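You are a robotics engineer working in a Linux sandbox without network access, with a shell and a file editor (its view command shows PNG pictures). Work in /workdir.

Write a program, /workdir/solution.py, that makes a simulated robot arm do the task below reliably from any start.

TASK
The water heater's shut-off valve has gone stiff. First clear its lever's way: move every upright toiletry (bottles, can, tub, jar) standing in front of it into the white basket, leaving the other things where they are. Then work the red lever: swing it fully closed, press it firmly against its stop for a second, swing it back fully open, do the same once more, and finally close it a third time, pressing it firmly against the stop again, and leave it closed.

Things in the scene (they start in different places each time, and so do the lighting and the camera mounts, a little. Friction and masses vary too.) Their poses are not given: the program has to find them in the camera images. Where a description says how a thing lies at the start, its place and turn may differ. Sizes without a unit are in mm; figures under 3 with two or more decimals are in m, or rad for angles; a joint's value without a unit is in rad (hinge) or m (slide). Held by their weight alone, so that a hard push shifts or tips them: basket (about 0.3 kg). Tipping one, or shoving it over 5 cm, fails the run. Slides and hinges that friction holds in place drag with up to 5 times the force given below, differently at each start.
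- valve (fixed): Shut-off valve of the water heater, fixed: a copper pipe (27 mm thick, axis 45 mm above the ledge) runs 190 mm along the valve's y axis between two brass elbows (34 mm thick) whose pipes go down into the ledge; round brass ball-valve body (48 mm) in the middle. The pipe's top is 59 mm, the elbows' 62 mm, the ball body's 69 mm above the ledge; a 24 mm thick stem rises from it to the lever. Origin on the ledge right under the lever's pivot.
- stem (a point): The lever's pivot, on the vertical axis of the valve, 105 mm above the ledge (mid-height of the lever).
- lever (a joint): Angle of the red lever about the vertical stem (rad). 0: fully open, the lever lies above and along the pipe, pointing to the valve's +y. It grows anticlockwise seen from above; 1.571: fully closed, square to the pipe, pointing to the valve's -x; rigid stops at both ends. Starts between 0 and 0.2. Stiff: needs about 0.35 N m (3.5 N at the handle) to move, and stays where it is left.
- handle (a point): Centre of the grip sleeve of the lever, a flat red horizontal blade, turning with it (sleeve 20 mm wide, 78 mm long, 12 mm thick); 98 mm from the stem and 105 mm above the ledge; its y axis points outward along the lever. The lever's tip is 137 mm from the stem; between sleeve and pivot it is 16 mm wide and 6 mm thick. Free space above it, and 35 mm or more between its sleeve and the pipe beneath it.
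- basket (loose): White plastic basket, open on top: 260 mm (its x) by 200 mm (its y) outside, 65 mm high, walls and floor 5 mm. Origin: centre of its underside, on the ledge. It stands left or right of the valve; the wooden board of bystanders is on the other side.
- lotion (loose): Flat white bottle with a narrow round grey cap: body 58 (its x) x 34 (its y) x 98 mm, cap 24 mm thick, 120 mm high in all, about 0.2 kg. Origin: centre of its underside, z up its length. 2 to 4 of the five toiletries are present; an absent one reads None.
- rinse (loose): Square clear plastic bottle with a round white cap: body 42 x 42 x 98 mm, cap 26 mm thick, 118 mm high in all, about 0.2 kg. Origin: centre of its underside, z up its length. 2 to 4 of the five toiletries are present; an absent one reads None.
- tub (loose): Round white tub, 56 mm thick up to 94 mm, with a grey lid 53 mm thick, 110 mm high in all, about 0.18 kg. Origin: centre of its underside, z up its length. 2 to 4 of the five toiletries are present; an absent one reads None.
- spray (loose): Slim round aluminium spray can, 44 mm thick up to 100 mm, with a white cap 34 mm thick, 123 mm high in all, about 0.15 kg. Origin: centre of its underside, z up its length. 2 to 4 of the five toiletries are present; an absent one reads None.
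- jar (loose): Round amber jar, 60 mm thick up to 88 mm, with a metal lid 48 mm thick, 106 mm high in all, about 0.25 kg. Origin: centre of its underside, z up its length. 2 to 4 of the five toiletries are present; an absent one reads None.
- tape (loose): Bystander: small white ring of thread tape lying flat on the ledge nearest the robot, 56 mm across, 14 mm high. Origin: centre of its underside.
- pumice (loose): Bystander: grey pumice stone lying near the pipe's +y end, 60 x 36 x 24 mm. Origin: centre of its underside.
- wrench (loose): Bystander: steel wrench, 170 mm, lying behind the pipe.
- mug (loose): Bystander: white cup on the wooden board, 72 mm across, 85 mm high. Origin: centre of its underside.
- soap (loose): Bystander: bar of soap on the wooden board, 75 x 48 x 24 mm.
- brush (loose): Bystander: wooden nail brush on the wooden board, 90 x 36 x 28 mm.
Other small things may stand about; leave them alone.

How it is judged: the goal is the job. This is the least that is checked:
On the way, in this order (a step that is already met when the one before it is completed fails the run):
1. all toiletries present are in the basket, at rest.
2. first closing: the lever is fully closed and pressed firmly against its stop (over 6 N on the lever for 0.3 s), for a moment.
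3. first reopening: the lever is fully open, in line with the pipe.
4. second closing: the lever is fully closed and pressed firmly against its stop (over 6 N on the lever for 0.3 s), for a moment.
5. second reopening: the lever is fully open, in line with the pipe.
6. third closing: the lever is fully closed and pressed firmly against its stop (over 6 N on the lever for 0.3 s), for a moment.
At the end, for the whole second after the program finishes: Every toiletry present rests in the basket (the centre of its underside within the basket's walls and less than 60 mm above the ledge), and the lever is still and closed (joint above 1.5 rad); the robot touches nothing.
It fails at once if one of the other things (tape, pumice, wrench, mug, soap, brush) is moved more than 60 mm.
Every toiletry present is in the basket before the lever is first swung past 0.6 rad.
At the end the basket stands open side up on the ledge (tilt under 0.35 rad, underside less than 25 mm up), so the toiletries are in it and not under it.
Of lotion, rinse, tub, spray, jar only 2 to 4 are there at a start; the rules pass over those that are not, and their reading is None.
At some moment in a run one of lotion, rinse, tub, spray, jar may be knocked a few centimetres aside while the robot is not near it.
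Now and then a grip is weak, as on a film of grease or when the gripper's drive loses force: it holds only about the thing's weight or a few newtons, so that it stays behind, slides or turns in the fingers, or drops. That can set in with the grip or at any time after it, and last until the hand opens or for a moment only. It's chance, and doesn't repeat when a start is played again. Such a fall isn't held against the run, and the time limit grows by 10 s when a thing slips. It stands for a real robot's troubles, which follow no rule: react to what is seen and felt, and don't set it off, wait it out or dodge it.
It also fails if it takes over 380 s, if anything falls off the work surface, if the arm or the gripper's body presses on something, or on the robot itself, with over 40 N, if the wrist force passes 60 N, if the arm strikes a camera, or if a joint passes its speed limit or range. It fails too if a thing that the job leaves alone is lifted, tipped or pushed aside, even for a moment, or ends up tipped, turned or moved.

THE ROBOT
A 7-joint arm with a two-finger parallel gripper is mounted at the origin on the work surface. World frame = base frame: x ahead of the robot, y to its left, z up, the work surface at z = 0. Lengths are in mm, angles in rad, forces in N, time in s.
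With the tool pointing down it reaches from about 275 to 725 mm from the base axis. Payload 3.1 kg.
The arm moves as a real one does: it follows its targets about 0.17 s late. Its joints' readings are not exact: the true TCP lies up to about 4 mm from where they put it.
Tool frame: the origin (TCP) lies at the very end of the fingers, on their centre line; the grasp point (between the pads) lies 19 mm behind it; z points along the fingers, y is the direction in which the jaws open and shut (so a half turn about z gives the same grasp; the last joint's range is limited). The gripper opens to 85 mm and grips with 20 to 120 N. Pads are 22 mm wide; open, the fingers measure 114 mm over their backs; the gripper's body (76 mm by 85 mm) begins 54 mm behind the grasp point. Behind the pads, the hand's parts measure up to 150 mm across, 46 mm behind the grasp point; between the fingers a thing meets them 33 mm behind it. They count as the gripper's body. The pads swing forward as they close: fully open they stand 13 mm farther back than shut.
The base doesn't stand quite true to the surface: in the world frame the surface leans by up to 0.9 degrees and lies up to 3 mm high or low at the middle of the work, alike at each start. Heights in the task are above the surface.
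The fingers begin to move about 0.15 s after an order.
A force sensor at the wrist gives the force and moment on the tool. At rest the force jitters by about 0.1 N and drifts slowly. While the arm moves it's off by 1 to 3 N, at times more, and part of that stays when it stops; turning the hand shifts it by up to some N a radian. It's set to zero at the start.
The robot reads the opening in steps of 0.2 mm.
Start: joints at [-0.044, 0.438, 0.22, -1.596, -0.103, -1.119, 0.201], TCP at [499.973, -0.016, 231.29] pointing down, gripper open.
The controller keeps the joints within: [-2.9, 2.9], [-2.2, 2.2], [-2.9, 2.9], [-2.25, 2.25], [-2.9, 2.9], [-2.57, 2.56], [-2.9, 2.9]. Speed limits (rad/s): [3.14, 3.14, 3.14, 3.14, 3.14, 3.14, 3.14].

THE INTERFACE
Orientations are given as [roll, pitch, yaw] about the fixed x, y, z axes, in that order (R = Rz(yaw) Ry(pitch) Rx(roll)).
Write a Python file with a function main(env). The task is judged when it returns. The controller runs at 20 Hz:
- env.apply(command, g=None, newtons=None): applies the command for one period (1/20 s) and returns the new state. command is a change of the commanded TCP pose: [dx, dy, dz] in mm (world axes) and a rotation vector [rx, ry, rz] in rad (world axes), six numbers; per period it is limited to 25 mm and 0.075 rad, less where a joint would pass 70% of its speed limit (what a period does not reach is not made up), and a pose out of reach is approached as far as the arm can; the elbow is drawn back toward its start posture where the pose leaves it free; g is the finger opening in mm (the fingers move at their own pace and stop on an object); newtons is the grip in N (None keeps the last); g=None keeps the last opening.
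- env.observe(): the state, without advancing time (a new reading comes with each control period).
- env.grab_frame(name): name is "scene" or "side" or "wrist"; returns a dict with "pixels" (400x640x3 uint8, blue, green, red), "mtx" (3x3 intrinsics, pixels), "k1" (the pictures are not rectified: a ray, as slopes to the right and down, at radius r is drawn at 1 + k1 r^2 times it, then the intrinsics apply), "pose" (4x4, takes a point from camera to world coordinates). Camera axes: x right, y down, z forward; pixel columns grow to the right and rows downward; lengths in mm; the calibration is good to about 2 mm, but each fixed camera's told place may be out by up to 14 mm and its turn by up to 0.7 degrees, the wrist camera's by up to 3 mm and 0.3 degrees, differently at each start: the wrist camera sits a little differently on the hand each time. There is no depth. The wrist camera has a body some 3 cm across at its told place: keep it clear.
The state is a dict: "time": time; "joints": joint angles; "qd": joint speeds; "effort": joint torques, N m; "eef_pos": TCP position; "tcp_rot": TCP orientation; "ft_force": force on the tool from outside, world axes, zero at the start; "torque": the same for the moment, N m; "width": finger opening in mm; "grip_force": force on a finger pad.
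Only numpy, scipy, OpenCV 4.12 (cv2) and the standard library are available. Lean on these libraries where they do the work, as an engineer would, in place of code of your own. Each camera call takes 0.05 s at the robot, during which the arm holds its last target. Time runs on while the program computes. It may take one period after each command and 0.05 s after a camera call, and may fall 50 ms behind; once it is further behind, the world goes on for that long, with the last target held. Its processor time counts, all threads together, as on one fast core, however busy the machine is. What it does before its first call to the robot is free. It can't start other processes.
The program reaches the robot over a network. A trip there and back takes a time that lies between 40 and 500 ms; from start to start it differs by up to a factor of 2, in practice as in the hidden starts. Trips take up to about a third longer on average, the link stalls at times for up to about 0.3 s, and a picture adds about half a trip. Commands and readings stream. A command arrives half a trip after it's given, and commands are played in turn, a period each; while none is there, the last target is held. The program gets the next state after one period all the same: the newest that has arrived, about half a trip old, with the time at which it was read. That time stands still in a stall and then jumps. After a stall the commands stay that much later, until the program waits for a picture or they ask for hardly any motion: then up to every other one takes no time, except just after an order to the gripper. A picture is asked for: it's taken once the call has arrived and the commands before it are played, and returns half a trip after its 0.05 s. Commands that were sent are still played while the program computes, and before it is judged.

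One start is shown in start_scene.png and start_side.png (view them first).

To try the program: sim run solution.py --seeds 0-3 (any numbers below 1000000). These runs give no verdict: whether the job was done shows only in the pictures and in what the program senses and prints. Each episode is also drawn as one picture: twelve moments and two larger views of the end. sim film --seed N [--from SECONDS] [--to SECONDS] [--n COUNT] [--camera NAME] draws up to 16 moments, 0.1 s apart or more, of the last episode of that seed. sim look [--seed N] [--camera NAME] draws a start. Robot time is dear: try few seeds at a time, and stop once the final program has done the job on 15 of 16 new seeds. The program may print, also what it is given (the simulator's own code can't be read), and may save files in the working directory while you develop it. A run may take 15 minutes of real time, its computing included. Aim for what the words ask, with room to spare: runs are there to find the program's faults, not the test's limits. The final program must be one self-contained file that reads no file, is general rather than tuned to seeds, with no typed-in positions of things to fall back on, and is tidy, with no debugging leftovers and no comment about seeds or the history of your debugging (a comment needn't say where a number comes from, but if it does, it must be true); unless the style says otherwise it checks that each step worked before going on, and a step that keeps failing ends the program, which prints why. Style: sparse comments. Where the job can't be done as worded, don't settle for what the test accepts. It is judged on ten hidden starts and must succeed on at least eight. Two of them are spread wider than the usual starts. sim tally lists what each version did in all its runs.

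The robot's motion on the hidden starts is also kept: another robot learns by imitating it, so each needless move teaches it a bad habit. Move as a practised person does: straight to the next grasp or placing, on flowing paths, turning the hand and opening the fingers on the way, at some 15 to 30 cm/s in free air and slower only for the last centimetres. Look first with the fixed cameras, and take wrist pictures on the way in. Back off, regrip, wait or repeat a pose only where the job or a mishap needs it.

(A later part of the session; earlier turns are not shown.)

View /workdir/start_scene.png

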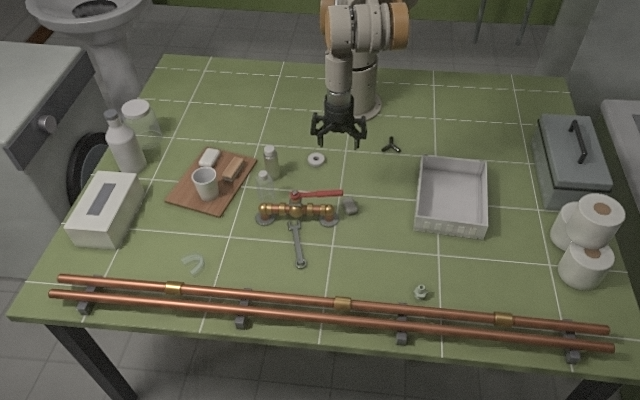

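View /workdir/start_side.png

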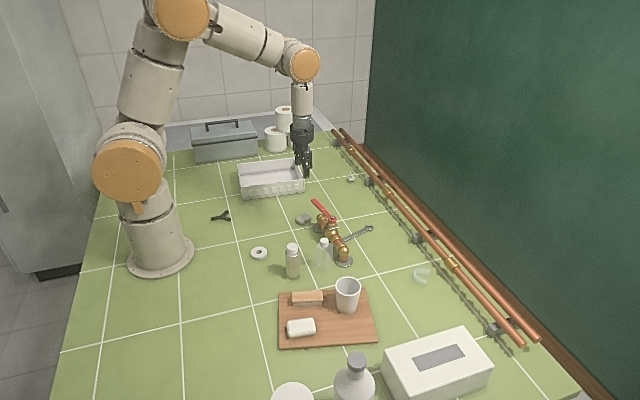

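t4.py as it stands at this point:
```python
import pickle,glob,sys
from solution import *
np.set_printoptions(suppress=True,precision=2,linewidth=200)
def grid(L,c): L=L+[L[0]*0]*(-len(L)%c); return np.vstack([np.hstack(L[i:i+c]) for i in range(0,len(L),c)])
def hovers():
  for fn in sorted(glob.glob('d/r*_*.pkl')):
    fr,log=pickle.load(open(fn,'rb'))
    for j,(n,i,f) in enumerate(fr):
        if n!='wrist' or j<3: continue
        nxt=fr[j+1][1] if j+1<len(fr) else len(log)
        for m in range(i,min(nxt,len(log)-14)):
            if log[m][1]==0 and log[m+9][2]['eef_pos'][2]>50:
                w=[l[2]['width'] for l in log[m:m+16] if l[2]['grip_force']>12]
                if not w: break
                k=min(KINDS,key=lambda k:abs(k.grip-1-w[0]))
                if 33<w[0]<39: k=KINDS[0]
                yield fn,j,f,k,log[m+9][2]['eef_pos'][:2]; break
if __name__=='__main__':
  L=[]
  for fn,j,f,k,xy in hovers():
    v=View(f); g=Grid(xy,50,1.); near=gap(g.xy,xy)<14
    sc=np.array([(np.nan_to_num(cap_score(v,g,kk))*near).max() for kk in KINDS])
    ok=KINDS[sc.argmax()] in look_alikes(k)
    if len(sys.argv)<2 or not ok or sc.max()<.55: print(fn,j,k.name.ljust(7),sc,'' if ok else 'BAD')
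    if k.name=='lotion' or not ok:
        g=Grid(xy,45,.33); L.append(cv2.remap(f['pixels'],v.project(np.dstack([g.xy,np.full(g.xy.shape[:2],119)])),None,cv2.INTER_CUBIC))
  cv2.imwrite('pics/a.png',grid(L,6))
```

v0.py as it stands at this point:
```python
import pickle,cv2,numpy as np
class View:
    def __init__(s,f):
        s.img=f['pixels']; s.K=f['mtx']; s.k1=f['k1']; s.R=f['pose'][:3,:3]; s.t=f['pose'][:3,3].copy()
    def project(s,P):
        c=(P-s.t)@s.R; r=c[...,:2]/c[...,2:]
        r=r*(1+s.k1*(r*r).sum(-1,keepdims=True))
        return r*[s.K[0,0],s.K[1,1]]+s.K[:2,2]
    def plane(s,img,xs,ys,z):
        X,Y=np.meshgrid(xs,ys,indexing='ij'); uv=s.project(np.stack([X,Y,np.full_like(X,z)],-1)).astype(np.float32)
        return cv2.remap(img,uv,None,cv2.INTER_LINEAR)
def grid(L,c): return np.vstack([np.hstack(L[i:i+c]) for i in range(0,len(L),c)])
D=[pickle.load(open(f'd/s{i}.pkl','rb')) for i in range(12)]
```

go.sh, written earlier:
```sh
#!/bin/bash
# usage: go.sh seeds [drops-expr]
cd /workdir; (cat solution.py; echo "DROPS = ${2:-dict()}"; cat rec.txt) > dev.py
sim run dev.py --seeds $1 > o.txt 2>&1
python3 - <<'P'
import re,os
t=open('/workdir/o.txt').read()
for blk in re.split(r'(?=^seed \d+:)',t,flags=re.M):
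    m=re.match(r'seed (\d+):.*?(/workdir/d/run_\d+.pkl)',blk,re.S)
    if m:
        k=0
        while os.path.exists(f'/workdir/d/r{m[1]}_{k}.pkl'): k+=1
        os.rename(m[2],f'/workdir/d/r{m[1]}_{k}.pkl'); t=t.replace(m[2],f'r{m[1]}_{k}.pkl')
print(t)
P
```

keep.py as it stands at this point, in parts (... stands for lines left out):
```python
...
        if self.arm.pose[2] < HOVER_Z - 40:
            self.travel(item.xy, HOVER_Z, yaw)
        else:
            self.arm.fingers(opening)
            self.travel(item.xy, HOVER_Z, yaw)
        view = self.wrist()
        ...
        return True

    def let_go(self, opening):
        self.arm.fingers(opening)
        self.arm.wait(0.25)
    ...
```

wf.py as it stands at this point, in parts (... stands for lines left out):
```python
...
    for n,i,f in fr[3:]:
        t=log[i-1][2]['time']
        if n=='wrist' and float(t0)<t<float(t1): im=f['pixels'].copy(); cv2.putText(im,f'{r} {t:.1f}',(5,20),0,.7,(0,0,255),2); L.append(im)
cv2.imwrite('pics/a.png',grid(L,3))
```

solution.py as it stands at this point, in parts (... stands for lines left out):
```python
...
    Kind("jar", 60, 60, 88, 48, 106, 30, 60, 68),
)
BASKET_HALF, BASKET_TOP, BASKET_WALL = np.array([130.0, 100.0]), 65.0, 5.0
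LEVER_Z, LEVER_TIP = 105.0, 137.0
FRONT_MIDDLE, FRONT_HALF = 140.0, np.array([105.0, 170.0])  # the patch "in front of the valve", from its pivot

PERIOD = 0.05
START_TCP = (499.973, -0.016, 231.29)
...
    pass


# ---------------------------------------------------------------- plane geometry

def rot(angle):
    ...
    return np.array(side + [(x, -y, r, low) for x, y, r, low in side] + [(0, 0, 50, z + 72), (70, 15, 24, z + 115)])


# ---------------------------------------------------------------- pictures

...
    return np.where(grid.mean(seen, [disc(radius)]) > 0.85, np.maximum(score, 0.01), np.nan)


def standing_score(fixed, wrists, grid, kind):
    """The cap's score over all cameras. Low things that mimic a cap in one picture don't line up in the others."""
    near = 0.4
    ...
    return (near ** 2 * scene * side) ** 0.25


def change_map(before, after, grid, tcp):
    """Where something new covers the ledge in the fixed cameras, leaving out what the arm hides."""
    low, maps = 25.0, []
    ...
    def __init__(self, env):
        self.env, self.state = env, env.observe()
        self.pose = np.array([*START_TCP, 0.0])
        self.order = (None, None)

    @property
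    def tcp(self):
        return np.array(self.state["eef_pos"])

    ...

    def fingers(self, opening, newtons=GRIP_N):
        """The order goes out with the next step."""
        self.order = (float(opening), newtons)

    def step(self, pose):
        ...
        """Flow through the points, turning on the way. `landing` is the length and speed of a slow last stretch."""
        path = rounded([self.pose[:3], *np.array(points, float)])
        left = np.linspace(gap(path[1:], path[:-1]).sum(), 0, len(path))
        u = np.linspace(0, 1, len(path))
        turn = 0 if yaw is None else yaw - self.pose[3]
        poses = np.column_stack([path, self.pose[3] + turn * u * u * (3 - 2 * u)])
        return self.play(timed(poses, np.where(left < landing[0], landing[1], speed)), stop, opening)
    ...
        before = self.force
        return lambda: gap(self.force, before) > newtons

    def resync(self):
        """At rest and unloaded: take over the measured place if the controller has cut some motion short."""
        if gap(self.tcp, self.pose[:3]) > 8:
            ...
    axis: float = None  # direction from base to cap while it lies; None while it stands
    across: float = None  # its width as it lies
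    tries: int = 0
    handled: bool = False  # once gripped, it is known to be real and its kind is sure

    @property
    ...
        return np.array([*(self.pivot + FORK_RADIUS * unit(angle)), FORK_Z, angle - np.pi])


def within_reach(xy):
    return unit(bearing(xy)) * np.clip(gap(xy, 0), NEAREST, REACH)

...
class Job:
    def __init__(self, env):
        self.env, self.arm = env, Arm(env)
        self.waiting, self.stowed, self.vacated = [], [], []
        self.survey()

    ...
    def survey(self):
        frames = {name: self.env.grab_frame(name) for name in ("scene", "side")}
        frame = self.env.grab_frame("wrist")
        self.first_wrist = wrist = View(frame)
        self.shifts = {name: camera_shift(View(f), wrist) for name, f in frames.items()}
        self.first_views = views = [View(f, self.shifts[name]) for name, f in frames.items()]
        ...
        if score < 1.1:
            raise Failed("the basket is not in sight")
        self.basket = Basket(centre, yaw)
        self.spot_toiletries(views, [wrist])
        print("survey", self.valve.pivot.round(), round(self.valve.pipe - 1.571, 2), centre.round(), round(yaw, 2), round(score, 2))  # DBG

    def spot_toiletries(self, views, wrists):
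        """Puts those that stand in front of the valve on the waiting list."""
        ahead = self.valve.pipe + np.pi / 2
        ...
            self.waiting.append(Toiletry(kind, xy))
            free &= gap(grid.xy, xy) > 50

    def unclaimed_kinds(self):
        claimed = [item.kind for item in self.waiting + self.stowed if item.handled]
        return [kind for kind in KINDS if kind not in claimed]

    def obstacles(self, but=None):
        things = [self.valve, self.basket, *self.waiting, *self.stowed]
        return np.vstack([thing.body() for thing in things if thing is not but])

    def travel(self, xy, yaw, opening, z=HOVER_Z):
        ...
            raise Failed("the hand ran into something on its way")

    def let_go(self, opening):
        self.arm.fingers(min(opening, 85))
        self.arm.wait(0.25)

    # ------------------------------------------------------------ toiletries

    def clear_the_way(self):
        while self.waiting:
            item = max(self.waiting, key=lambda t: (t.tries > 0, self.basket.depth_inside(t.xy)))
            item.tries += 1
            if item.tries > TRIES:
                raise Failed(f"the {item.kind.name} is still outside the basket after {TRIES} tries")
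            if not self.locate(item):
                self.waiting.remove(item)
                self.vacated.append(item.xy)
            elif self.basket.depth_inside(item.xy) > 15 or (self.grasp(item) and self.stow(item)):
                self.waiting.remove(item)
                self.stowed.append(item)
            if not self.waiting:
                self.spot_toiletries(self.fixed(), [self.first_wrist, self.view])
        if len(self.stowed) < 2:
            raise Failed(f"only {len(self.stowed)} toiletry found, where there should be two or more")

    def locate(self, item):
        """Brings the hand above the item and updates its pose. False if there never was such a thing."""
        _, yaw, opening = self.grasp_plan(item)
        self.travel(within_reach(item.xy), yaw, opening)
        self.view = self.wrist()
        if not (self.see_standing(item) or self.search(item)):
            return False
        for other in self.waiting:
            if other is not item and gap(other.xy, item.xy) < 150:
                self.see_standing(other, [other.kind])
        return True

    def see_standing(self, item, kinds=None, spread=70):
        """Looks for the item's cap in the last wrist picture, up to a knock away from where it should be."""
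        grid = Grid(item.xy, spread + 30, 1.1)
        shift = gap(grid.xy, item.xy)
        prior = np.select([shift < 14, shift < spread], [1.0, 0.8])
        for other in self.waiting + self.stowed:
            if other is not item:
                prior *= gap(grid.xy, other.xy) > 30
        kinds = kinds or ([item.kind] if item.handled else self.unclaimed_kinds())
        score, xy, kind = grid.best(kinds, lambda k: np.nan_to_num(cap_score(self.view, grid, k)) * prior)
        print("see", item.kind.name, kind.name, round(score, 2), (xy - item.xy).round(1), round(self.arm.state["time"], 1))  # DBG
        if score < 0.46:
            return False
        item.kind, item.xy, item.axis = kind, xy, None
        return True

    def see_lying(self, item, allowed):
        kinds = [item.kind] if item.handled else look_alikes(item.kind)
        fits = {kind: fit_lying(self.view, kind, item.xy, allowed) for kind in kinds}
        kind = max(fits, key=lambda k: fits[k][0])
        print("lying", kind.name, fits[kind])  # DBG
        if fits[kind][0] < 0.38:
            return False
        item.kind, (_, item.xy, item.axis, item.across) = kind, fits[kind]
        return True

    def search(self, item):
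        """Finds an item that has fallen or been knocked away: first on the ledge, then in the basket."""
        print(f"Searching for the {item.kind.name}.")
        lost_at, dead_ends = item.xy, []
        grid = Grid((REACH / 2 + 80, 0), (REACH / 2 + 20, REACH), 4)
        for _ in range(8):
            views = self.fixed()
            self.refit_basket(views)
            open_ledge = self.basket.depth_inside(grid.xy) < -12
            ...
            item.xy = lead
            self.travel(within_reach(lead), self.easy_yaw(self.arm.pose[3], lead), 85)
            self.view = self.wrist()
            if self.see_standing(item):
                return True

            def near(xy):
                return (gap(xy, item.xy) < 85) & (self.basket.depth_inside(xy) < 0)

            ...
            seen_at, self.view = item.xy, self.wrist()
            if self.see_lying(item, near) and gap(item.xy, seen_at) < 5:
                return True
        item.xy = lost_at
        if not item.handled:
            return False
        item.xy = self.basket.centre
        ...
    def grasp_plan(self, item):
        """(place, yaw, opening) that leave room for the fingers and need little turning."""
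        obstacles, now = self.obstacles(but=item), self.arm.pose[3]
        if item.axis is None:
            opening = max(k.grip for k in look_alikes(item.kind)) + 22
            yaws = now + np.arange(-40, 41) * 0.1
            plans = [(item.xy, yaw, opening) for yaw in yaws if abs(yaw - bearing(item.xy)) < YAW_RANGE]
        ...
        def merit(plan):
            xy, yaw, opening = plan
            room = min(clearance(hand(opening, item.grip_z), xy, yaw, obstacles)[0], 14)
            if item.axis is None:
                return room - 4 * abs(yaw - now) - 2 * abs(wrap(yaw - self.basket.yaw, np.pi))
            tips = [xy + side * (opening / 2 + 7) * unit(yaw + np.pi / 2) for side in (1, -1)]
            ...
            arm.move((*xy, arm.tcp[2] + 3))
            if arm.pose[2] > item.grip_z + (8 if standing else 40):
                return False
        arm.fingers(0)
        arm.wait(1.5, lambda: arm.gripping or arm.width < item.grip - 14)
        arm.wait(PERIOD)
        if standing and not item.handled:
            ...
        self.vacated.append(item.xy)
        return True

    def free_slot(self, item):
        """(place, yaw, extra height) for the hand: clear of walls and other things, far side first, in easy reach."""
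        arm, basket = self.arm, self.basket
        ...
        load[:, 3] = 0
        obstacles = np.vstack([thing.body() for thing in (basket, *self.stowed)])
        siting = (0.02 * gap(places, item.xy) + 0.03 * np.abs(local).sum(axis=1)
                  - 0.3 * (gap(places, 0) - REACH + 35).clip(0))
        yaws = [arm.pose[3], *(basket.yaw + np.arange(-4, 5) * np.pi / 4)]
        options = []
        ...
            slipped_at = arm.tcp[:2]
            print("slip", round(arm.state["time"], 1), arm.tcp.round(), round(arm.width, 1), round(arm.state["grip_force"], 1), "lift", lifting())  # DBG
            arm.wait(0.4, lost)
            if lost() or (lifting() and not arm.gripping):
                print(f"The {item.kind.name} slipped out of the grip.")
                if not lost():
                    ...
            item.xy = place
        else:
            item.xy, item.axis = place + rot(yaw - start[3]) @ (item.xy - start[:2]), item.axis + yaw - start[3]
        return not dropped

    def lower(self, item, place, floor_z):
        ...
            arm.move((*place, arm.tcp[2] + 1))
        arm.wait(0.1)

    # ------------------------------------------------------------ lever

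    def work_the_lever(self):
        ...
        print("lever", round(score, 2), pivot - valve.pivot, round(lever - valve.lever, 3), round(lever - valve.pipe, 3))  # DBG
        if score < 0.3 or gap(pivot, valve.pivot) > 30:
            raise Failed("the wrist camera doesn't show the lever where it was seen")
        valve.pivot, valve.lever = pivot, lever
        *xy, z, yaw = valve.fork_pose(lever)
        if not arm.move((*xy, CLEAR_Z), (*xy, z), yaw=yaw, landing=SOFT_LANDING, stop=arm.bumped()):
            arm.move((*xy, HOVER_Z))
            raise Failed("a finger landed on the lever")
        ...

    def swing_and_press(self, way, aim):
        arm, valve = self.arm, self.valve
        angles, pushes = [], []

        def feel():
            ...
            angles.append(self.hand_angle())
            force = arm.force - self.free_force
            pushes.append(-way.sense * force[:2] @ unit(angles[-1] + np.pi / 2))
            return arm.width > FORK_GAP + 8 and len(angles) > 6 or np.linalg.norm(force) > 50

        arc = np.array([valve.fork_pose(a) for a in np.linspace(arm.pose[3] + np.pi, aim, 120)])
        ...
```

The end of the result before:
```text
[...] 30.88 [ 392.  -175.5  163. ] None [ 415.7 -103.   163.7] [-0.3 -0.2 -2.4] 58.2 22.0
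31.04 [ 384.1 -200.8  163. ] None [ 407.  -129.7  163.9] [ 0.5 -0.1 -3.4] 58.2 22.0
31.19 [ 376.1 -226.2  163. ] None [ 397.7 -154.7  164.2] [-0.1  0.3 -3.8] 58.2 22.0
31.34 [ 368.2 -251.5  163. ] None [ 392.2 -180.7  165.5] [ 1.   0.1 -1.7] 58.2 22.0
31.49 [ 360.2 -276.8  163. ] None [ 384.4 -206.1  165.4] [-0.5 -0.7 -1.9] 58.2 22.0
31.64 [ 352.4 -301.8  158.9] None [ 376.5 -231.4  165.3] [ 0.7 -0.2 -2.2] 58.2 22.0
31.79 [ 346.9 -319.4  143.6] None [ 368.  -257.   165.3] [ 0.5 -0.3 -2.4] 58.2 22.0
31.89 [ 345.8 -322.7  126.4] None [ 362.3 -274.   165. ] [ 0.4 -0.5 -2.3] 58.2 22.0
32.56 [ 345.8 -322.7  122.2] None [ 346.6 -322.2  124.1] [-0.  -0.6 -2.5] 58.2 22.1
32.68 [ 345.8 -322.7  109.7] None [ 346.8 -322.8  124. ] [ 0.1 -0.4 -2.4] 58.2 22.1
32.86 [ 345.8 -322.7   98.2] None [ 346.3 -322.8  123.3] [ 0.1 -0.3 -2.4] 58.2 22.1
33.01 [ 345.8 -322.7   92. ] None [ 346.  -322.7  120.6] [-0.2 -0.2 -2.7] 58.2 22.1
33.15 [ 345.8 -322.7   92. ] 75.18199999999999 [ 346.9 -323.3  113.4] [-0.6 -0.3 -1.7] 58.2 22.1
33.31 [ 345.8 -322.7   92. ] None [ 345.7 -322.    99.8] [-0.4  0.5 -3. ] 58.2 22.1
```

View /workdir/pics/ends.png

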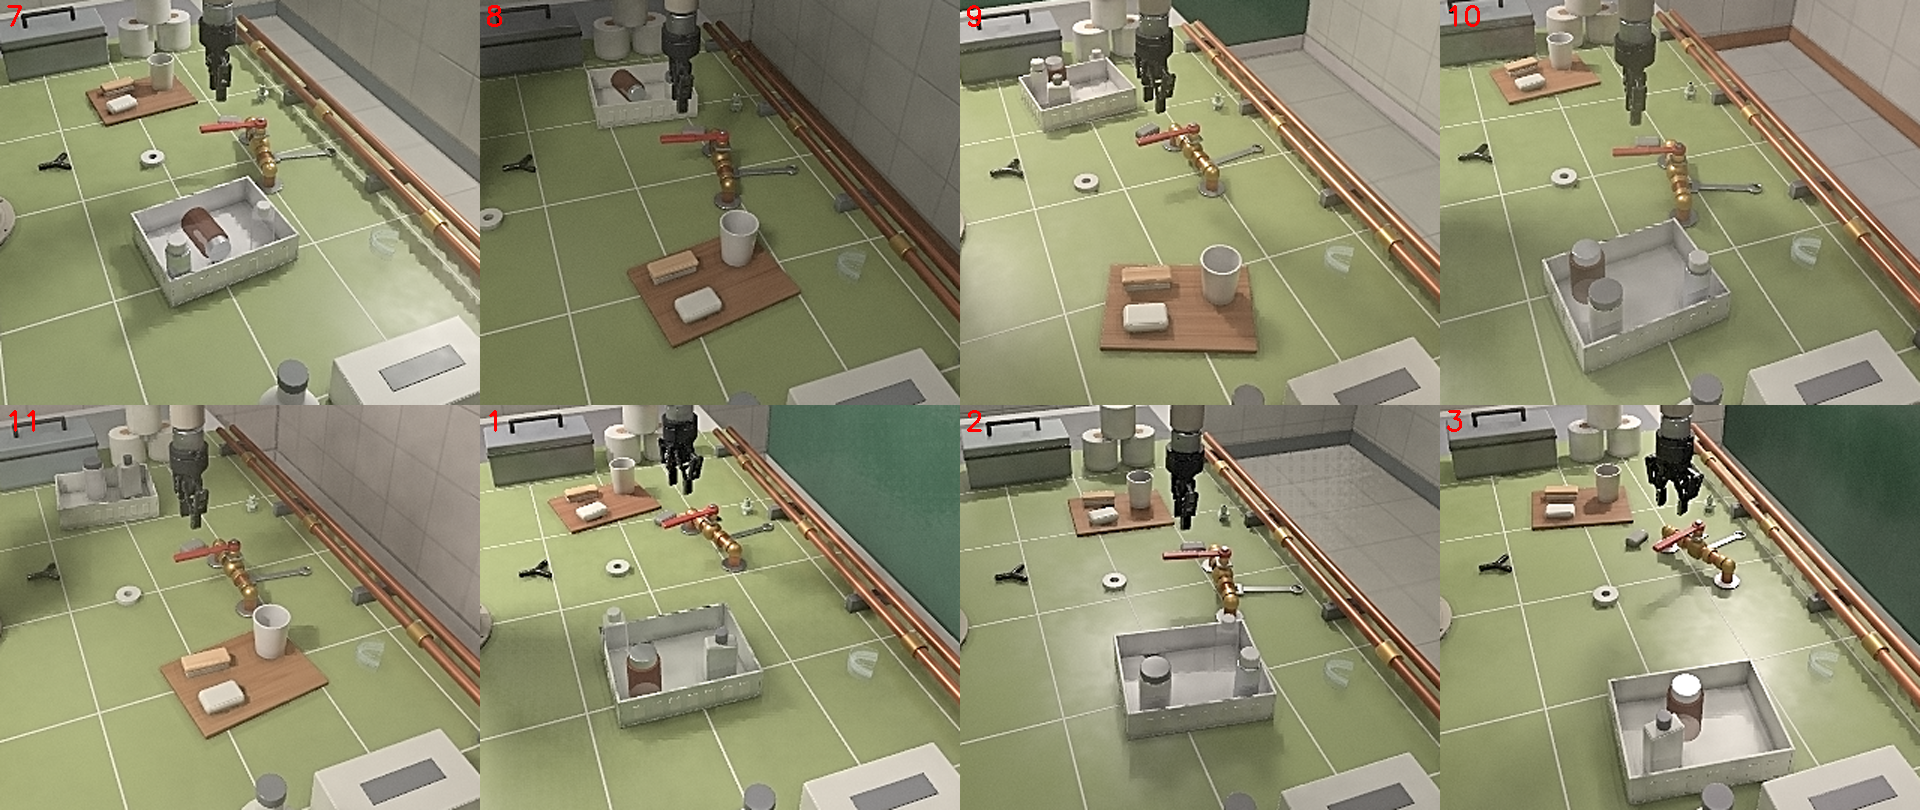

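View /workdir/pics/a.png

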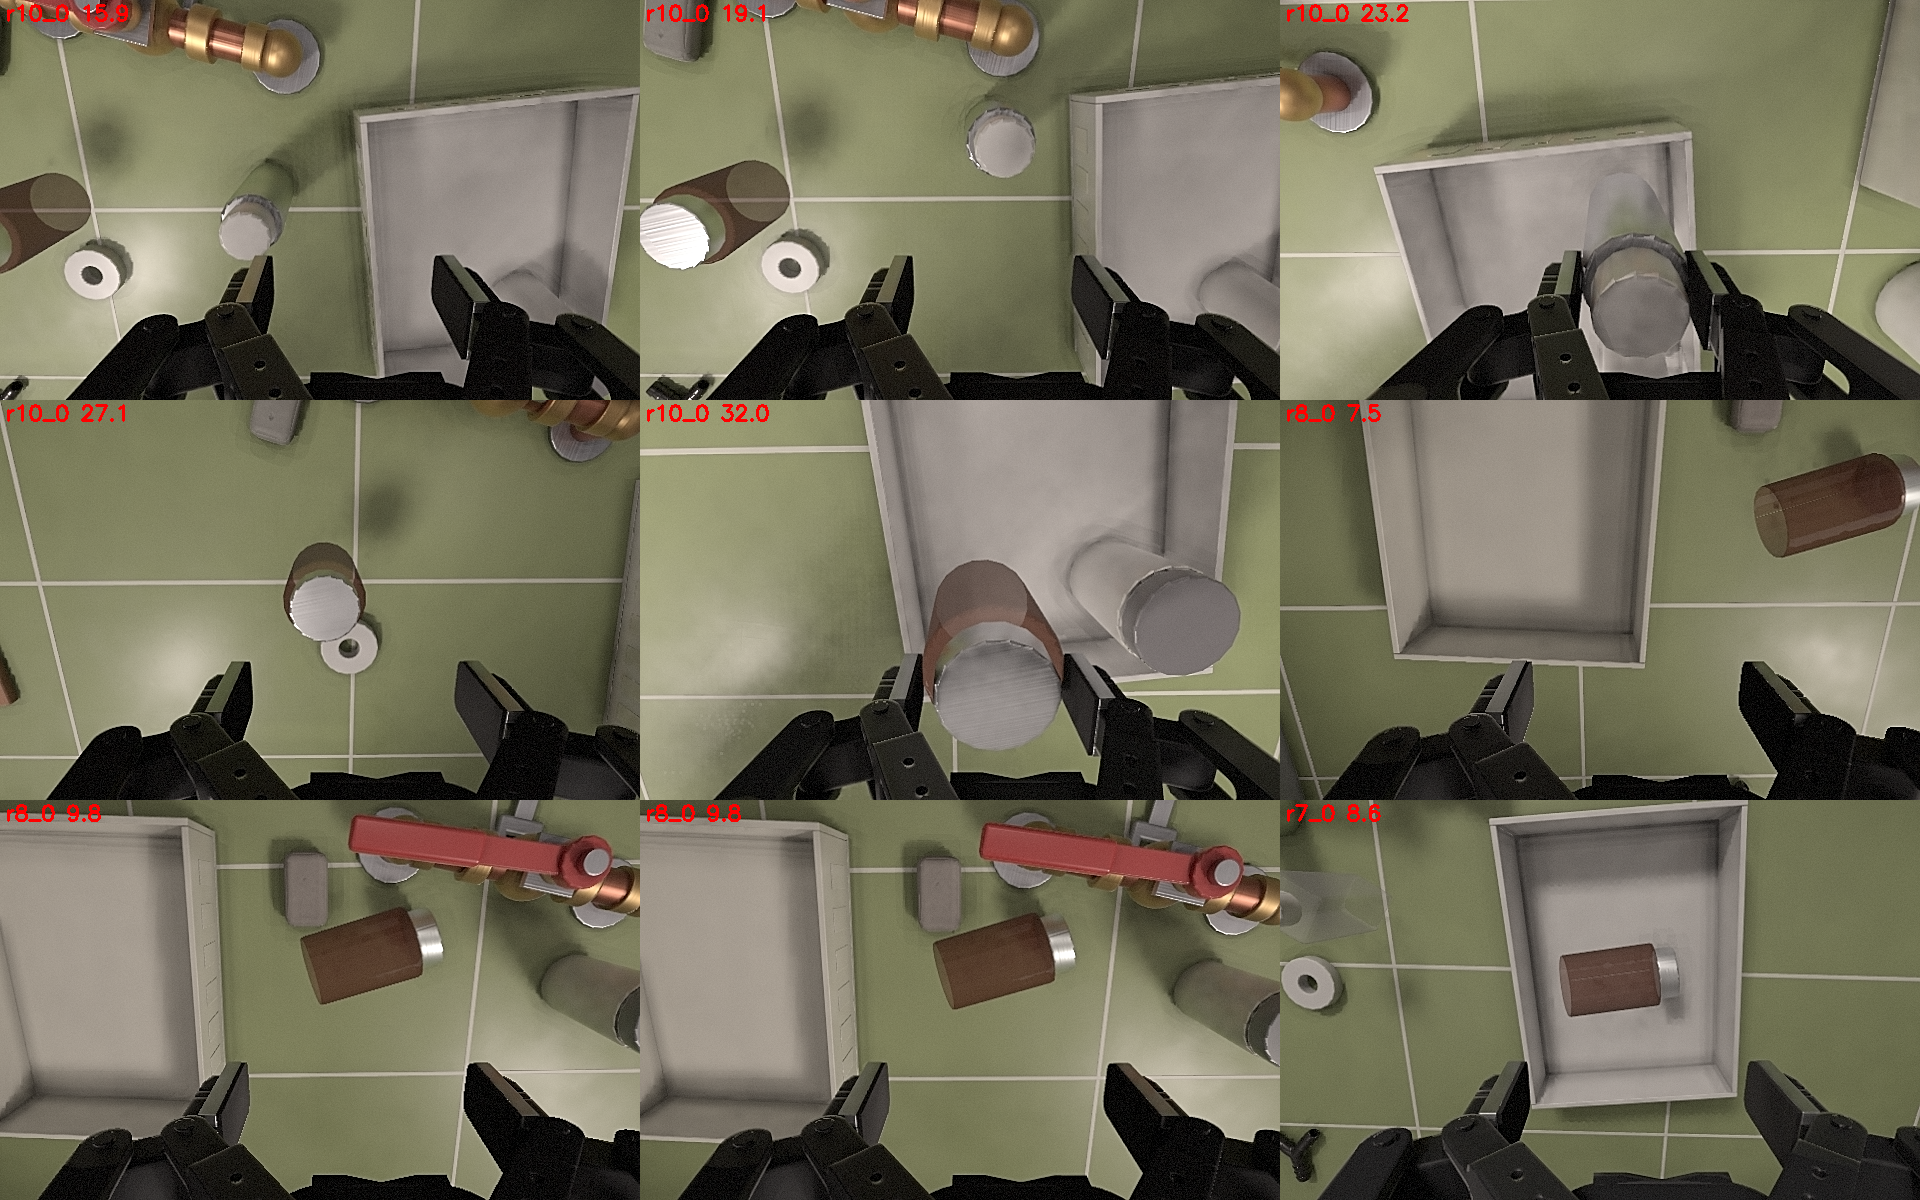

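```bash
cd /workdir; sim film --seed 8 --from 5.6 --to 8.6 --n 16 --camera scene
```

```text
picture: /workdir/pics/part_0_8.png
```

View /workdir/pics/part_0_8.png

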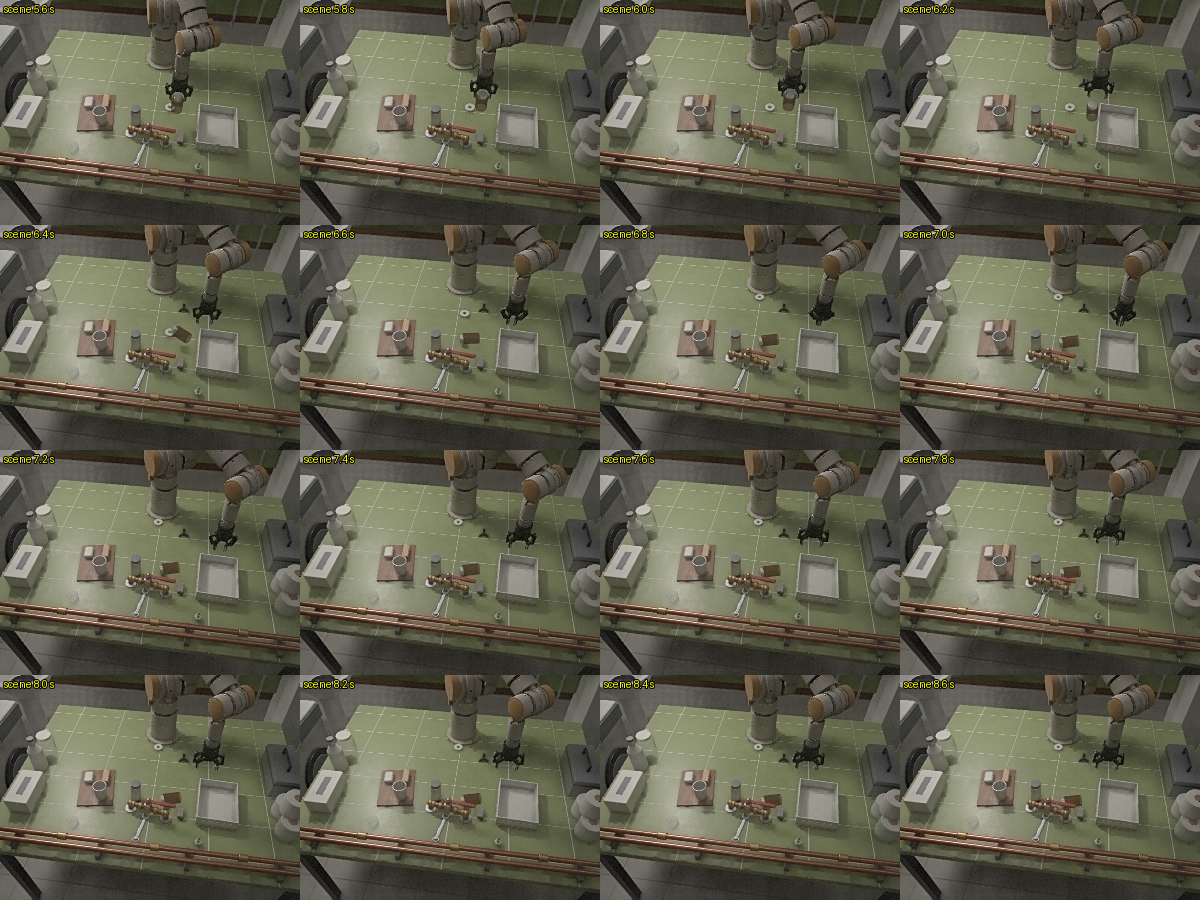

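```bash
cd /workdir; python3 - <<'E'
s=open('solution.py').read()
def rep(a,b,n=1):
    global s
    assert s.count(a)>=1,a
    s=s.replace(a,b)
def between(a,b,new):
    global s
    i=s.index(a); j=s.index(b,i); s=s[:i]+new+s[j:]

between('def standing_score(','def change_map(','''def fit_mug(views, grid, allowed):
    rims = [grid.outline(edges(v.plane(grid, MUG_TOP)[0]), [disc(MUG_RADIUS - 1)]) for v in views]
    return grid.peak(np.sum([cv2.dilate(rim, np.ones((3, 3))) for rim in rims], axis=0) * allowed)[1]


''')
rep('LEVER_Z, LEVER_TIP = 105.0, 137.0\n','LEVER_Z, LEVER_TIP = 105.0, 137.0\nMUG_RADIUS, MUG_TOP = 36.0, 96.0\n')
rep('''        u = np.linspace(0, 1, len(path))
''','''        u = np.clip((left[0] - left) / max(left[0] - landing[0] - 30, left[0] / 2, 1e-3), 0, 1)
''')
between('    def resync(self):','# -----------','''    def look(self, camera):
        frame = self.env.grab_frame(camera)
        self.state = self.env.observe()
        return frame

    def resync(self):
        """Takes over the measured pose if the arm has come to rest short of the commanded one."""
        def error():
            return np.append(self.tcp - self.pose[:3], wrap(self.state["tcp_rot"][2] - self.pose[3]))

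        def arrived():
            return gap(error() * [1, 1, 1, 100], 0) < 8

        self.state = self.env.observe()
        if not arrived() and self.wait(1.0, arrived):
            self.pose = self.pose + error()


''')
rep('''    def look(self, camera):
        frame = self.env.grab_frame(camera)
        self.state = self.env.observe()
        return frame

''','')
rep("    handled: bool = False  #","    dropped: bool = False\n    handled: bool = False  #")
rep('''def within_reach(''','''class Front:
    """The patch of ledge in front of the valve, with what the cameras have shown of caps standing on it."""

    def __init__(self, valve, basket):
        ahead = valve.pipe + np.pi / 2
        middle = valve.pivot + FRONT_MIDDLE * unit(ahead)
        self.grid = Grid(middle, np.abs(rot(ahead)) @ FRONT_HALF + 15, 1.5)
        self.open = (np.abs((self.grid.xy - middle) @ rot(ahead)) < FRONT_HALF).all(axis=-1)
        self.open &= basket.depth_inside(self.grid.xy) < -15
        self.near, self.far = dict.fromkeys(KINDS, 0.4), {}

    def see_near(self, view, kinds):
        for kind in kinds:
            score = cap_score(view, self.grid, kind)
            self.near[kind] = np.where(np.isnan(score), self.near[kind], score)

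    def see_far(self, views, kinds):
        for kind in kinds:
            scores = [cap_score(view, self.grid, kind, slack=4.5) for view in views]
            self.far[kind] = np.nan_to_num(scores, nan=0.12).prod(axis=0)

    def account_for(self, xy):
        self.open &= gap(self.grid.xy, xy) > 50

    def best(self, kinds):
        """(score, place, kind) of the likeliest new cap. Low things that mimic one don't line up across the cameras."""
        return self.grid.best(kinds, lambda k: (self.near[k] ** 2 * self.far[k]) ** 0.25 * self.open)


def within_reach(''')
rep('self.waiting, self.stowed, self.vacated = [], [], []','self.waiting, self.stowed = [], []')
rep('self.first_wrist = wrist = View(frame)','self.view = wrist = View(frame)')
rep('''        self.spot_toiletries(views, [wrist])
''','''
        grid = Grid(pivot - [100, 0], (260, 620), 3)
        beside = (grid.xy[..., 1] - pivot[1]) * np.sign(pivot[1] - centre[1]) > 150
        self.mug = np.array([(*fit_mug(views, grid, beside), MUG_RADIUS + 5, MUG_TOP)])

        self.front = Front(self.valve, self.basket)
        self.front.see_near(wrist, KINDS)
        self.front.see_far(views, KINDS)
        self.spot_toiletries(0.31)
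''')
between('    def spot_toiletries(','    def unclaimed_kinds','''    def spot_toiletries(self, threshold):
        while len(self.waiting) + len(self.stowed) < len(KINDS):
            score, xy, kind = self.front.best(self.unclaimed_kinds())
            print("spot", kind.name, round(score, 2), xy.round(1))  # DBG
            if score < threshold:
                break
            self.waiting.append(Toiletry(kind, xy))
            self.front.account_for(xy)

''')
rep("np.vstack([thing.body() for thing in things if thing is not but])","np.vstack([self.mug] + [thing.body() for thing in things if thing is not but])")
between('    def clear_the_way(','    def see_standing(','''    def clear_the_way(self):
        while self.waiting:
            item = max(self.waiting, key=lambda t: (t.tries > 0, self.basket.depth_inside(t.xy)))
            self.count_try(item)
            if not self.locate(item):
                self.waiting.remove(item)
            elif self.basket.depth_inside(item.xy) > 15 or (self.grasp(item) and self.stow(item)):
                self.waiting.remove(item)
                self.stowed.append(item)
            if not self.waiting:
                self.front.see_far(self.fixed(), self.unclaimed_kinds())
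                self.spot_toiletries(0.28)
        if len(self.stowed) < 2:
            raise Failed(f"{len(self.stowed)} toiletries found, where there should be two or more")

    @staticmethod
    def count_try(item):
        item.tries += 1
        if item.tries > TRIES:
            raise Failed(f"the {item.kind.name} is still outside the basket after {TRIES} tries")

    def locate(self, item):
        """Brings the hand above the item and updates it and its neighbours. False if there never was such a thing."""
        _, yaw, opening = self.grasp_plan(item)
        self.travel(within_reach(item.xy), yaw, opening)
        self.view = self.wrist()
        seen = self.see_at_rest(item, self.see_standing) if item.dropped else self.see_standing(item)
        if not (seen or self.search(item)):
            return False
        for other in self.waiting:
            if other is not item and gap(other.xy, item.xy) < 150:
                self.see_standing(other, [other.kind])
            self.front.account_for(other.xy)
        self.front.see_near(self.view, self.unclaimed_kinds())
        self.spot_toiletries(0.35)
        self.arm.resync()
        return True

    def see_at_rest(self, item, see):
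        """Takes wrist pictures until see(item) finds it twice in one place; False once it is out of sight."""
        last = None
        for _ in range(15):
            if not see(item):
                break
            if last is not None and gap(item.xy, last) < (2.5 if item.axis is None else 5):
                return True
            last, self.view = item.xy, self.wrist()
        return False

''')
between('''            if self.see_standing(item):
                return True

            def near''','        item.xy = lost_at\n','''            if self.see_at_rest(item, self.see_standing) or self.see_at_rest(item, self.see_on_ledge):
                return True
            dead_ends.append(lead)
''')
rep("        for _ in range(8):\n            views","        for _ in range(5):\n            views")
rep('''    def search(self, item):''','''    def see_on_ledge(self, item):
        return self.see_lying(item, lambda xy: (gap(xy, item.xy) < 85) & (self.basket.depth_inside(xy) < 0))

    def search(self, item):''')
between('''        arm.fingers(0)
        arm.wait(1.5''','    def free_slot(','''        return self.close_on(item)

    def close_on(self, item):
        arm, opening = self.arm, self.arm.opening
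        arm.fingers(0)
        arm.wait(1.5, lambda: arm.gripping or arm.width < item.grip - 14)
        arm.wait(PERIOD)
        if item.axis is None and not item.handled:
            item.kind = min(look_alikes(item.kind), key=lambda k: abs(k.grip - PAD_GIVE - arm.width))
        print("grip", item.kind.name, round(arm.width, 1), round(arm.state["grip_force"], 1), arm.force.round(1), (arm.tcp - arm.pose[:3]).round(1))  # DBG
        if abs(item.grip - arm.width) > (5 if item.axis is None else 9):
            self.let_go(opening)
            return False
        item.handled = True
        return True

''')
rep('''        self.order = (None, None)

    @property
    def tcp''','''        self.opening, self.order = 85.0, (None, None)

    @property
    def tcp''')
rep("        self.order = (float(opening), newtons)","        self.opening = min(float(opening), 85.0)\n        self.order = (self.opening, newtons)")
rep("self.arm.fingers(min(opening, 85))","self.arm.fingers(opening)")
between('            if lost() or (lifting() and not arm.gripping):','        if item.axis is None:\n            item.xy = place','''            if lost():
                print(f"The {item.kind.name} slipped out of the grip.")
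                self.let_go(held + RELEASE_PLAY)
                item.xy, item.dropped = slipped_at, True
                return False
            if lifting() and not arm.gripping:
                print(f"The grip on the {item.kind.name} is weak; setting it down to grip it anew.")
                self.count_try(item)
                arm.move(start[:3], yaw=start[3], speed=100.0, landing=(10, 30.0), stop=arm.bumped(8))
                self.let_go(held + RELEASE_PLAY)
                arm.wait(0.3)
                if not self.close_on(item):
                    item.dropped = True
                    return False
            else:
                carry_z = max(carry_z + 15, arm.pose[2])
            held = arm.width

        self.lower(item, place, floor_z)
        item.dropped = lost()
        self.let_go(held + RELEASE_PLAY)
''')
rep("        return not dropped","        return not item.dropped")
between('''        if item.axis is None:
            score, slide''','    # ------------------------------------------------------------ lever','''        score = slide = 0
        if item.axis is None:
            score, slide = held_slide(View(self.env.grab_frame("wrist"), pose=self.camera_on_hand), item.kind)
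            print("slide", item.kind.name, round(score, 2), slide, round(arm.width, 1))  # DBG
        arm.resync()
        if score > 0.35:
            arm.move((*place, floor_z + 5 + max(slide - 2, 0)), landing=SOFT_LANDING, stop=arm.bumped())
        elif not arm.move((*place, floor_z + 5), speed=12.0, stop=arm.bumped(4)):
            arm.move((*place, arm.tcp[2] + 1))
        arm.wait(0.1)

''')
rep('''                  - 0.3 * (gap(places, 0) - REACH + 35).clip(0))''','''                  - np.interp(gap(places, 0), [REACH - 35, REACH, REACH + 200], [0, 8, 200]))''')
rep('''        valve.pivot, valve.lever = pivot, lever
''','''        valve.pivot, valve.lever = pivot, lever
        arm.resync()
''')
rep("angles, pushes = [], []","angles, pushes, widths = [], [], []")
rep('''            return arm.width > FORK_GAP + 8 and len(angles) > 6 or np.linalg.norm(force) > 50''','''            widths.append(arm.width)
            return arm.width > min(widths) + 8 or np.linalg.norm(force) > 50''')
open('solution.py','w').write(s)
E
cat > t7.py <<'E'
from t4 import *
import io,contextlib,time
from v0 import D
L=[]
class Env:
    def __init__(s,d): s.d=d
    def observe(s): return s.d['s']
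    def grab_frame(s,n): return s.d[n]
for i,d in enumerate(D):
    t=time.process_time()
    with contextlib.redirect_stdout(io.StringIO()): j=Job(Env(d))
    print(i,len(j.waiting),j.mug[0,:2],round(time.process_time()-t,2))
    im=d['scene']['pixels'].copy(); cv2.polylines(im,[np.int32(j.first_views[0].project(np.c_[disc(36)+j.mug[0,:2],np.full(48,96)]))],True,(0,0,255)); L.append(im[100:300,100:560])
cv2.imwrite('pics/a.png',grid(L,4))
E
python3 t7.py; ./go.sh 12-13 '{1:30,3:31}' | grep -v -e '^    open' -e '^    closed'; ./go.sh 14-15 '{2:38}' | grep -v -e '^    open' -e '^    closed'; sim tally | tail -3
```

View /workdir/pics/a.png

```text
0 4 [613.75 388.  ] 0.75
1 3 [499.75 454.  ] 0.7
2 3 [593.75 374.  ] 0.72
3 2 [540.75 369.  ] 0.86
4 3 [602.75 303.  ] 0.71
5 2 [ 499.75 -296.  ] 0.7
6 4 [ 618.75 -329.  ] 0.7
7 3 [551.75 405.  ] 0.7
8 2 [ 572.75 -269.  ] 0.71
9 4 [ 518.75 -364.  ] 0.7
10 3 [500.75 508.  ] 0.73
11 2 [ 601.75 -273.  ] 0.67
seed 12: ran (79.14 s, 2.52 s of it while the program computed)
  peaks (forces smoothed over 0.04 s; joint_speed as a share of its limit): {'wrist_N': 36.46, 'joint_speed': 0.4}
  printed:
    spot jar 0.65 [588.9   1.5]
    spot rinse 0.61 [488.4  -4.5]
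    spot spray 0.48 [561.9 177. ]
    spot lotion 0.41 [479.4 180. ]
    spot rinse 0.22 [495.9 130.5]
    survey [654. 100.] 0.05 [ 563. -359.] -0.11 1.84
    see rinse rinse 0.76 [-1.1  0. ] 2.0
    see jar jar 0.86 [-1.1  1.1] 2.0
    spot rinse 0.23 [494.4 126. ]
    grip rinse 24.9 20.4 [-0.7  0.7  3.8] [0.6 0.  0.8]
    slot [array([ 480.84, -399.25]), np.float64(0.0), 0] 15.5
    inject drop
    slip 5.3 [ 486. -131.  199.] 16.1 0.0 lift False
    The rinse slipped out of the grip.
    see rinse rinse 0.61 [-1.1 31.9] 6.2
    see rinse rinse 0.8 [0.  1.1] 6.2
    see jar jar 0.7 [0. 0.] 6.2
    spot lotion 0.22 [495.9 123. ]
    grip rinse 24.9 20.1 [-0.8  0.5  5.6] [ 0.6 -0.1  1. ]
    slot [array([ 480.84, -399.25]), np.float64(0.0), 0] 15.5
    slip 8.7 [479. -99. 114.] 24.9 8.7 lift True
    The rinse slipped out of the grip.
    see rinse rinse 0.85 [1.1 0. ] 9.4
    see rinse rinse 0.86 [0. 0.] 9.4
    see jar jar 0.47 [-2.2  0. ] 9.4
    spot lotion 0.22 [495.9 123. ]
    grip rinse 24.9 20.0 [-1.   0.3  6.2] [ 0.7 -0.1  1.1]
    slot [array([ 480.84, -399.25]), np.float64(0.0), 0] 15.5
    inject drop
    slip 13.0 [ 481. -239.  199.] 14.9 0.0 lift False
    The rinse slipped out of the grip.
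    see rinse rinse 0.22 [ -3.3 -20.9] 13.9
    Searching for the rinse.
    basket [0. 0.] 2.7755575615628914e-17
    lead 0.92 [ 386.5 -168. ]
    see rinse rinse 0.38 [-6.6  0. ] 15.7
    lying rinse (0.7723439335823059, array([ 361.5, -175.5]), np.float64(3.0900000000000003), 42)
    lying rinse (0.7782588601112366, array([ 360.2, -175.5]), np.float64(3.0900000000000003), 42)
    spot lotion 0.22 [495.9 123. ]
    grip rinse 41.9 21.0 [-0.7  0.1  0.2] [ 0.2 -0.1  0.2]
    slot [array([ 592.12, -348.16]), np.float64(-0.05159265358979326), 0] 17.8
    see jar jar 0.8 [ 2.2 -1.1] 31.6
    spot lotion 0.22 [495.9 123. ]
    grip jar 59.2 23.1 [-1.3  0.5  6.3] [ 0.5 -0.   0.9]
    slot [array([ 480.84, -399.25]), np.float64(-0.05159265358979326), 0] 15.5
    slide jar 0.75 2.0 59.2
    see lotion lotion 0.65 [1.1 1.1] 40.9
    see spray spray 0.8 [ 1.1 -1.1] 40.9
    spot lotion 0.16 [588.9 229.5]
    grip lotion 22.8 21.7 [-1.1  0.1  5.8] [ 0.7 -0.6  0.8]
    slot [array([ 491.59, -301.84]), np.float64(-0.05159265358979326), 0] 7.8
    slide lotion 0.49 8.0 22.8
    see spray spray 0.84 [-1.1  1.1] 49.8
    spot spray 0.11 [422.4 258. ]
    grip spray 43.1 21.1 [-0.8  0.1  4.3] [ 0.9 -0.   1. ]
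    slot [array([ 549.64, -413.89]), np.float64(-0.05159265358979326), 0] 16.6
    slide spray 0.77 0.0 43.1
    spot tub 0.11 [425.4 256.5]
    lever 0.99 [ 2.03 -2.64] 0.0 0.11
    Done: 4 toiletries are in the basket and the valve is closed.
    r12_0.pkl
seed 13: stopped at 5.77 s: the force at the wrist passed 60 N (5.77 s, 0.99 s of it while the program computed)
  peaks (forces smoothed over 0.04 s; joint_speed as a share of its limit): {'wrist_N': 60.9, 'joint_speed': 0.17}
  printed:
    spot jar 0.74 [545.8 -65.7]
    spot rinse 0.68 [494.8 127.8]
    spot tub 0.11 [605.8  39.3]
    survey [642.   2.] -0.27 [ 486. -348.] -0.15 1.84
    see jar jar 0.86 [-2.2  0. ] 2.4
    spot lotion 0.1 [422.8  96.3]
    grip jar 59.2 22.8 [-0.8  0.6  5.9] [ 1.  -0.1  1.1]
    slot [array([ 402.29, -384.94]), np.float64(0.0), 0] 15.5
    slip 4.6 [544. -66.  69.] 59.6 7.4 lift True
    The grip on the jar is weak; setting it down to grip it anew.
    inject drop
    r13_0.pkl
seed 12 drawn, picture: /workdir/pics/film_37_12.png
seed 13 drawn, picture: /workdir/pics/film_37_13.png
2 run

seed 14: ran (56.8 s, 1.22 s of it while the program computed)
  peaks (forces smoothed over 0.04 s; joint_speed as a share of its limit): {'wrist_N': 29.07, 'joint_speed': 0.4}
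  printed:
    spot rinse 0.64 [497.8  -4.3]
    spot spray 0.6 [461.8  75.2]
    spot jar 0.55 [557.8  84.2]
    spot lotion 0.54 [587.8 -94.3]
    spot jar 0.1 [613.3 -50.8]
    survey [652.   8.] 0.12 [482. 350.] 0.07 1.68
    see jar jar 0.84 [0. 0.] 2.3
    see rinse rinse 0.16 [-34.1 -60.5] 2.3
    see spray spray 0.69 [0.  1.1] 2.3
    spot jar 0.1 [ 608.8 -149.8]
    grip jar 59.2 23.2 [-1.6  1.1  9.1] [0.8 0.2 1. ]
    slot [array([401.51, 393.49]), np.float64(0.0), 0] 15.5
    slide jar 0.76 4.0 59.2
    see spray spray 0.68 [-1.1  0. ] 10.3
    see rinse rinse 0.86 [-1.1  1.1] 10.3
    spot rinse 0.17 [559.3 139.7]
    grip spray 43.1 21.3 [-0.6  0.6  5.4] [ 0.9 -0.2  0.9]
    slot [array([554.64, 411.25]), np.float64(-0.1), 0] 16.5
    inject drop
    slip 14.1 [514. 265. 177.] 35.6 0.0 lift False
    The spray slipped out of the grip.
    see spray spray 0.63 [-12.1 -55. ] 15.1
    see spray spray 0.8 [0. 0.] 15.1
    spot lotion 0.09 [ 634.3 -140.8]
    grip spray 43.1 21.2 [ 0.7 -1.   5.8] [ 1.2 -0.1  1.3]
    slot [array([554.64, 411.25]), np.float64(-0.1), 0] 16.5
    slide spray 0.72 0.0 43.1
    see rinse rinse 0.71 [ 1.1 -1.1] 22.8
    see lotion lotion 0.69 [0.  1.1] 22.8
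    spot lotion 0.09 [ 634.3 -140.8]
    grip rinse 24.9 20.5 [-0.6  0.4  3.9] [ 0.5 -0.   0.9]
    slot [array([561.99, 306.51]), np.float64(-0.1), 0] 15.5
    slide rinse 0.68 2.0 24.9
    see lotion lotion 0.54 [-1.1 -1.1] 30.6
    spot lotion 0.1 [475.3 136.7]
    grip lotion 23.1 21.6 [-0.3  0.4  3.8] [ 0.5 -0.1  0.9]
    slot [array([414.86, 303.21]), np.float64(-0.1), 0] 18.5
    slide lotion 0.53 2.0 23.1
    spot tub 0.06 [475.3 157.7]
    lever 0.99 [-0.91  2.79] -0.01 0.09
    Done: 4 toiletries are in the basket and the valve is closed.
    r14_0.pkl
seed 15: ran (44.49 s, 1.64 s of it while the program computed)
  peaks (forces smoothed over 0.04 s; joint_speed as a share of its limit): {'wrist_N': 47.89, 'joint_speed': 0.39}
  printed:
    spot spray 0.77 [ 548.5 -153.1]
    spot jar 0.62 [ 463.  -115.6]
    spot tub 0.18 [413.5 -90.1]
    survey [652. -96.] -0.43 [508. 421.] -0.05 1.75
    see jar jar 0.89 [-1.1 -2.2] 2.6
    see spray spray 0.85 [-1.1 -1.1] 2.6
    spot rinse 0.14 [623.5 -73.6]
    grip jar 58.9 22.6 [-0.5 -0.1  5.7] [ 0.8 -0.3  0.9]
    slot [array([433.3 , 473.79]), np.float64(0.0), 0] 15.5
    slide jar 0.8 4.0 58.9
    see spray spray 0.86 [ 1.1 -1.1] 13.2
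    spot rinse 0.07 [659.5   5.9]
    grip spray 43.1 21.1 [0.6 0.1 5. ] [ 0.7 -0.7  1. ]
    slot [array([421.06, 369.27]), np.float64(0.0), 0] 16.7
    slip 15.6 [ 545. -153.  100.] 39.8 0.0 lift True
    The spray slipped out of the grip.
    see spray spray 0.85 [-1.1  4.4] 16.4
    see spray spray 0.85 [0. 0.] 16.4
    spot rinse 0.07 [659.5   5.9]
    grip spray 43.1 21.2 [ 0.  -0.   4.7] [ 0.9 -0.2  1.3]
    slot [array([421.06, 369.27]), np.float64(0.0), 0] 16.7
    slide spray 0.76 2.0 43.1
    spot rinse 0.07 [659.5   5.9]
    lever 0.98 [ 6.73 -2.54] 0.0 0.11
    Done: 2 toiletries are in the basket and the valve is closed.
    r15_0.pkl
seed 14 drawn, picture: /workdir/pics/film_39_14.png
seed 15 drawn, picture: /workdir/pics/film_39_15.png
2 run

version 14, dev.py: 2 runs, on seeds 12-13; peak wrist force 61 N, highest fall 57 mm, largest shift of a thing to be left alone 0 mm
version 15, dev.py: 2 runs, on seeds 14-15; peak wrist force 48 N, highest fall 76 mm, largest shift of a thing to be left alone 0 mm
The program as it stands hasn't run.
```

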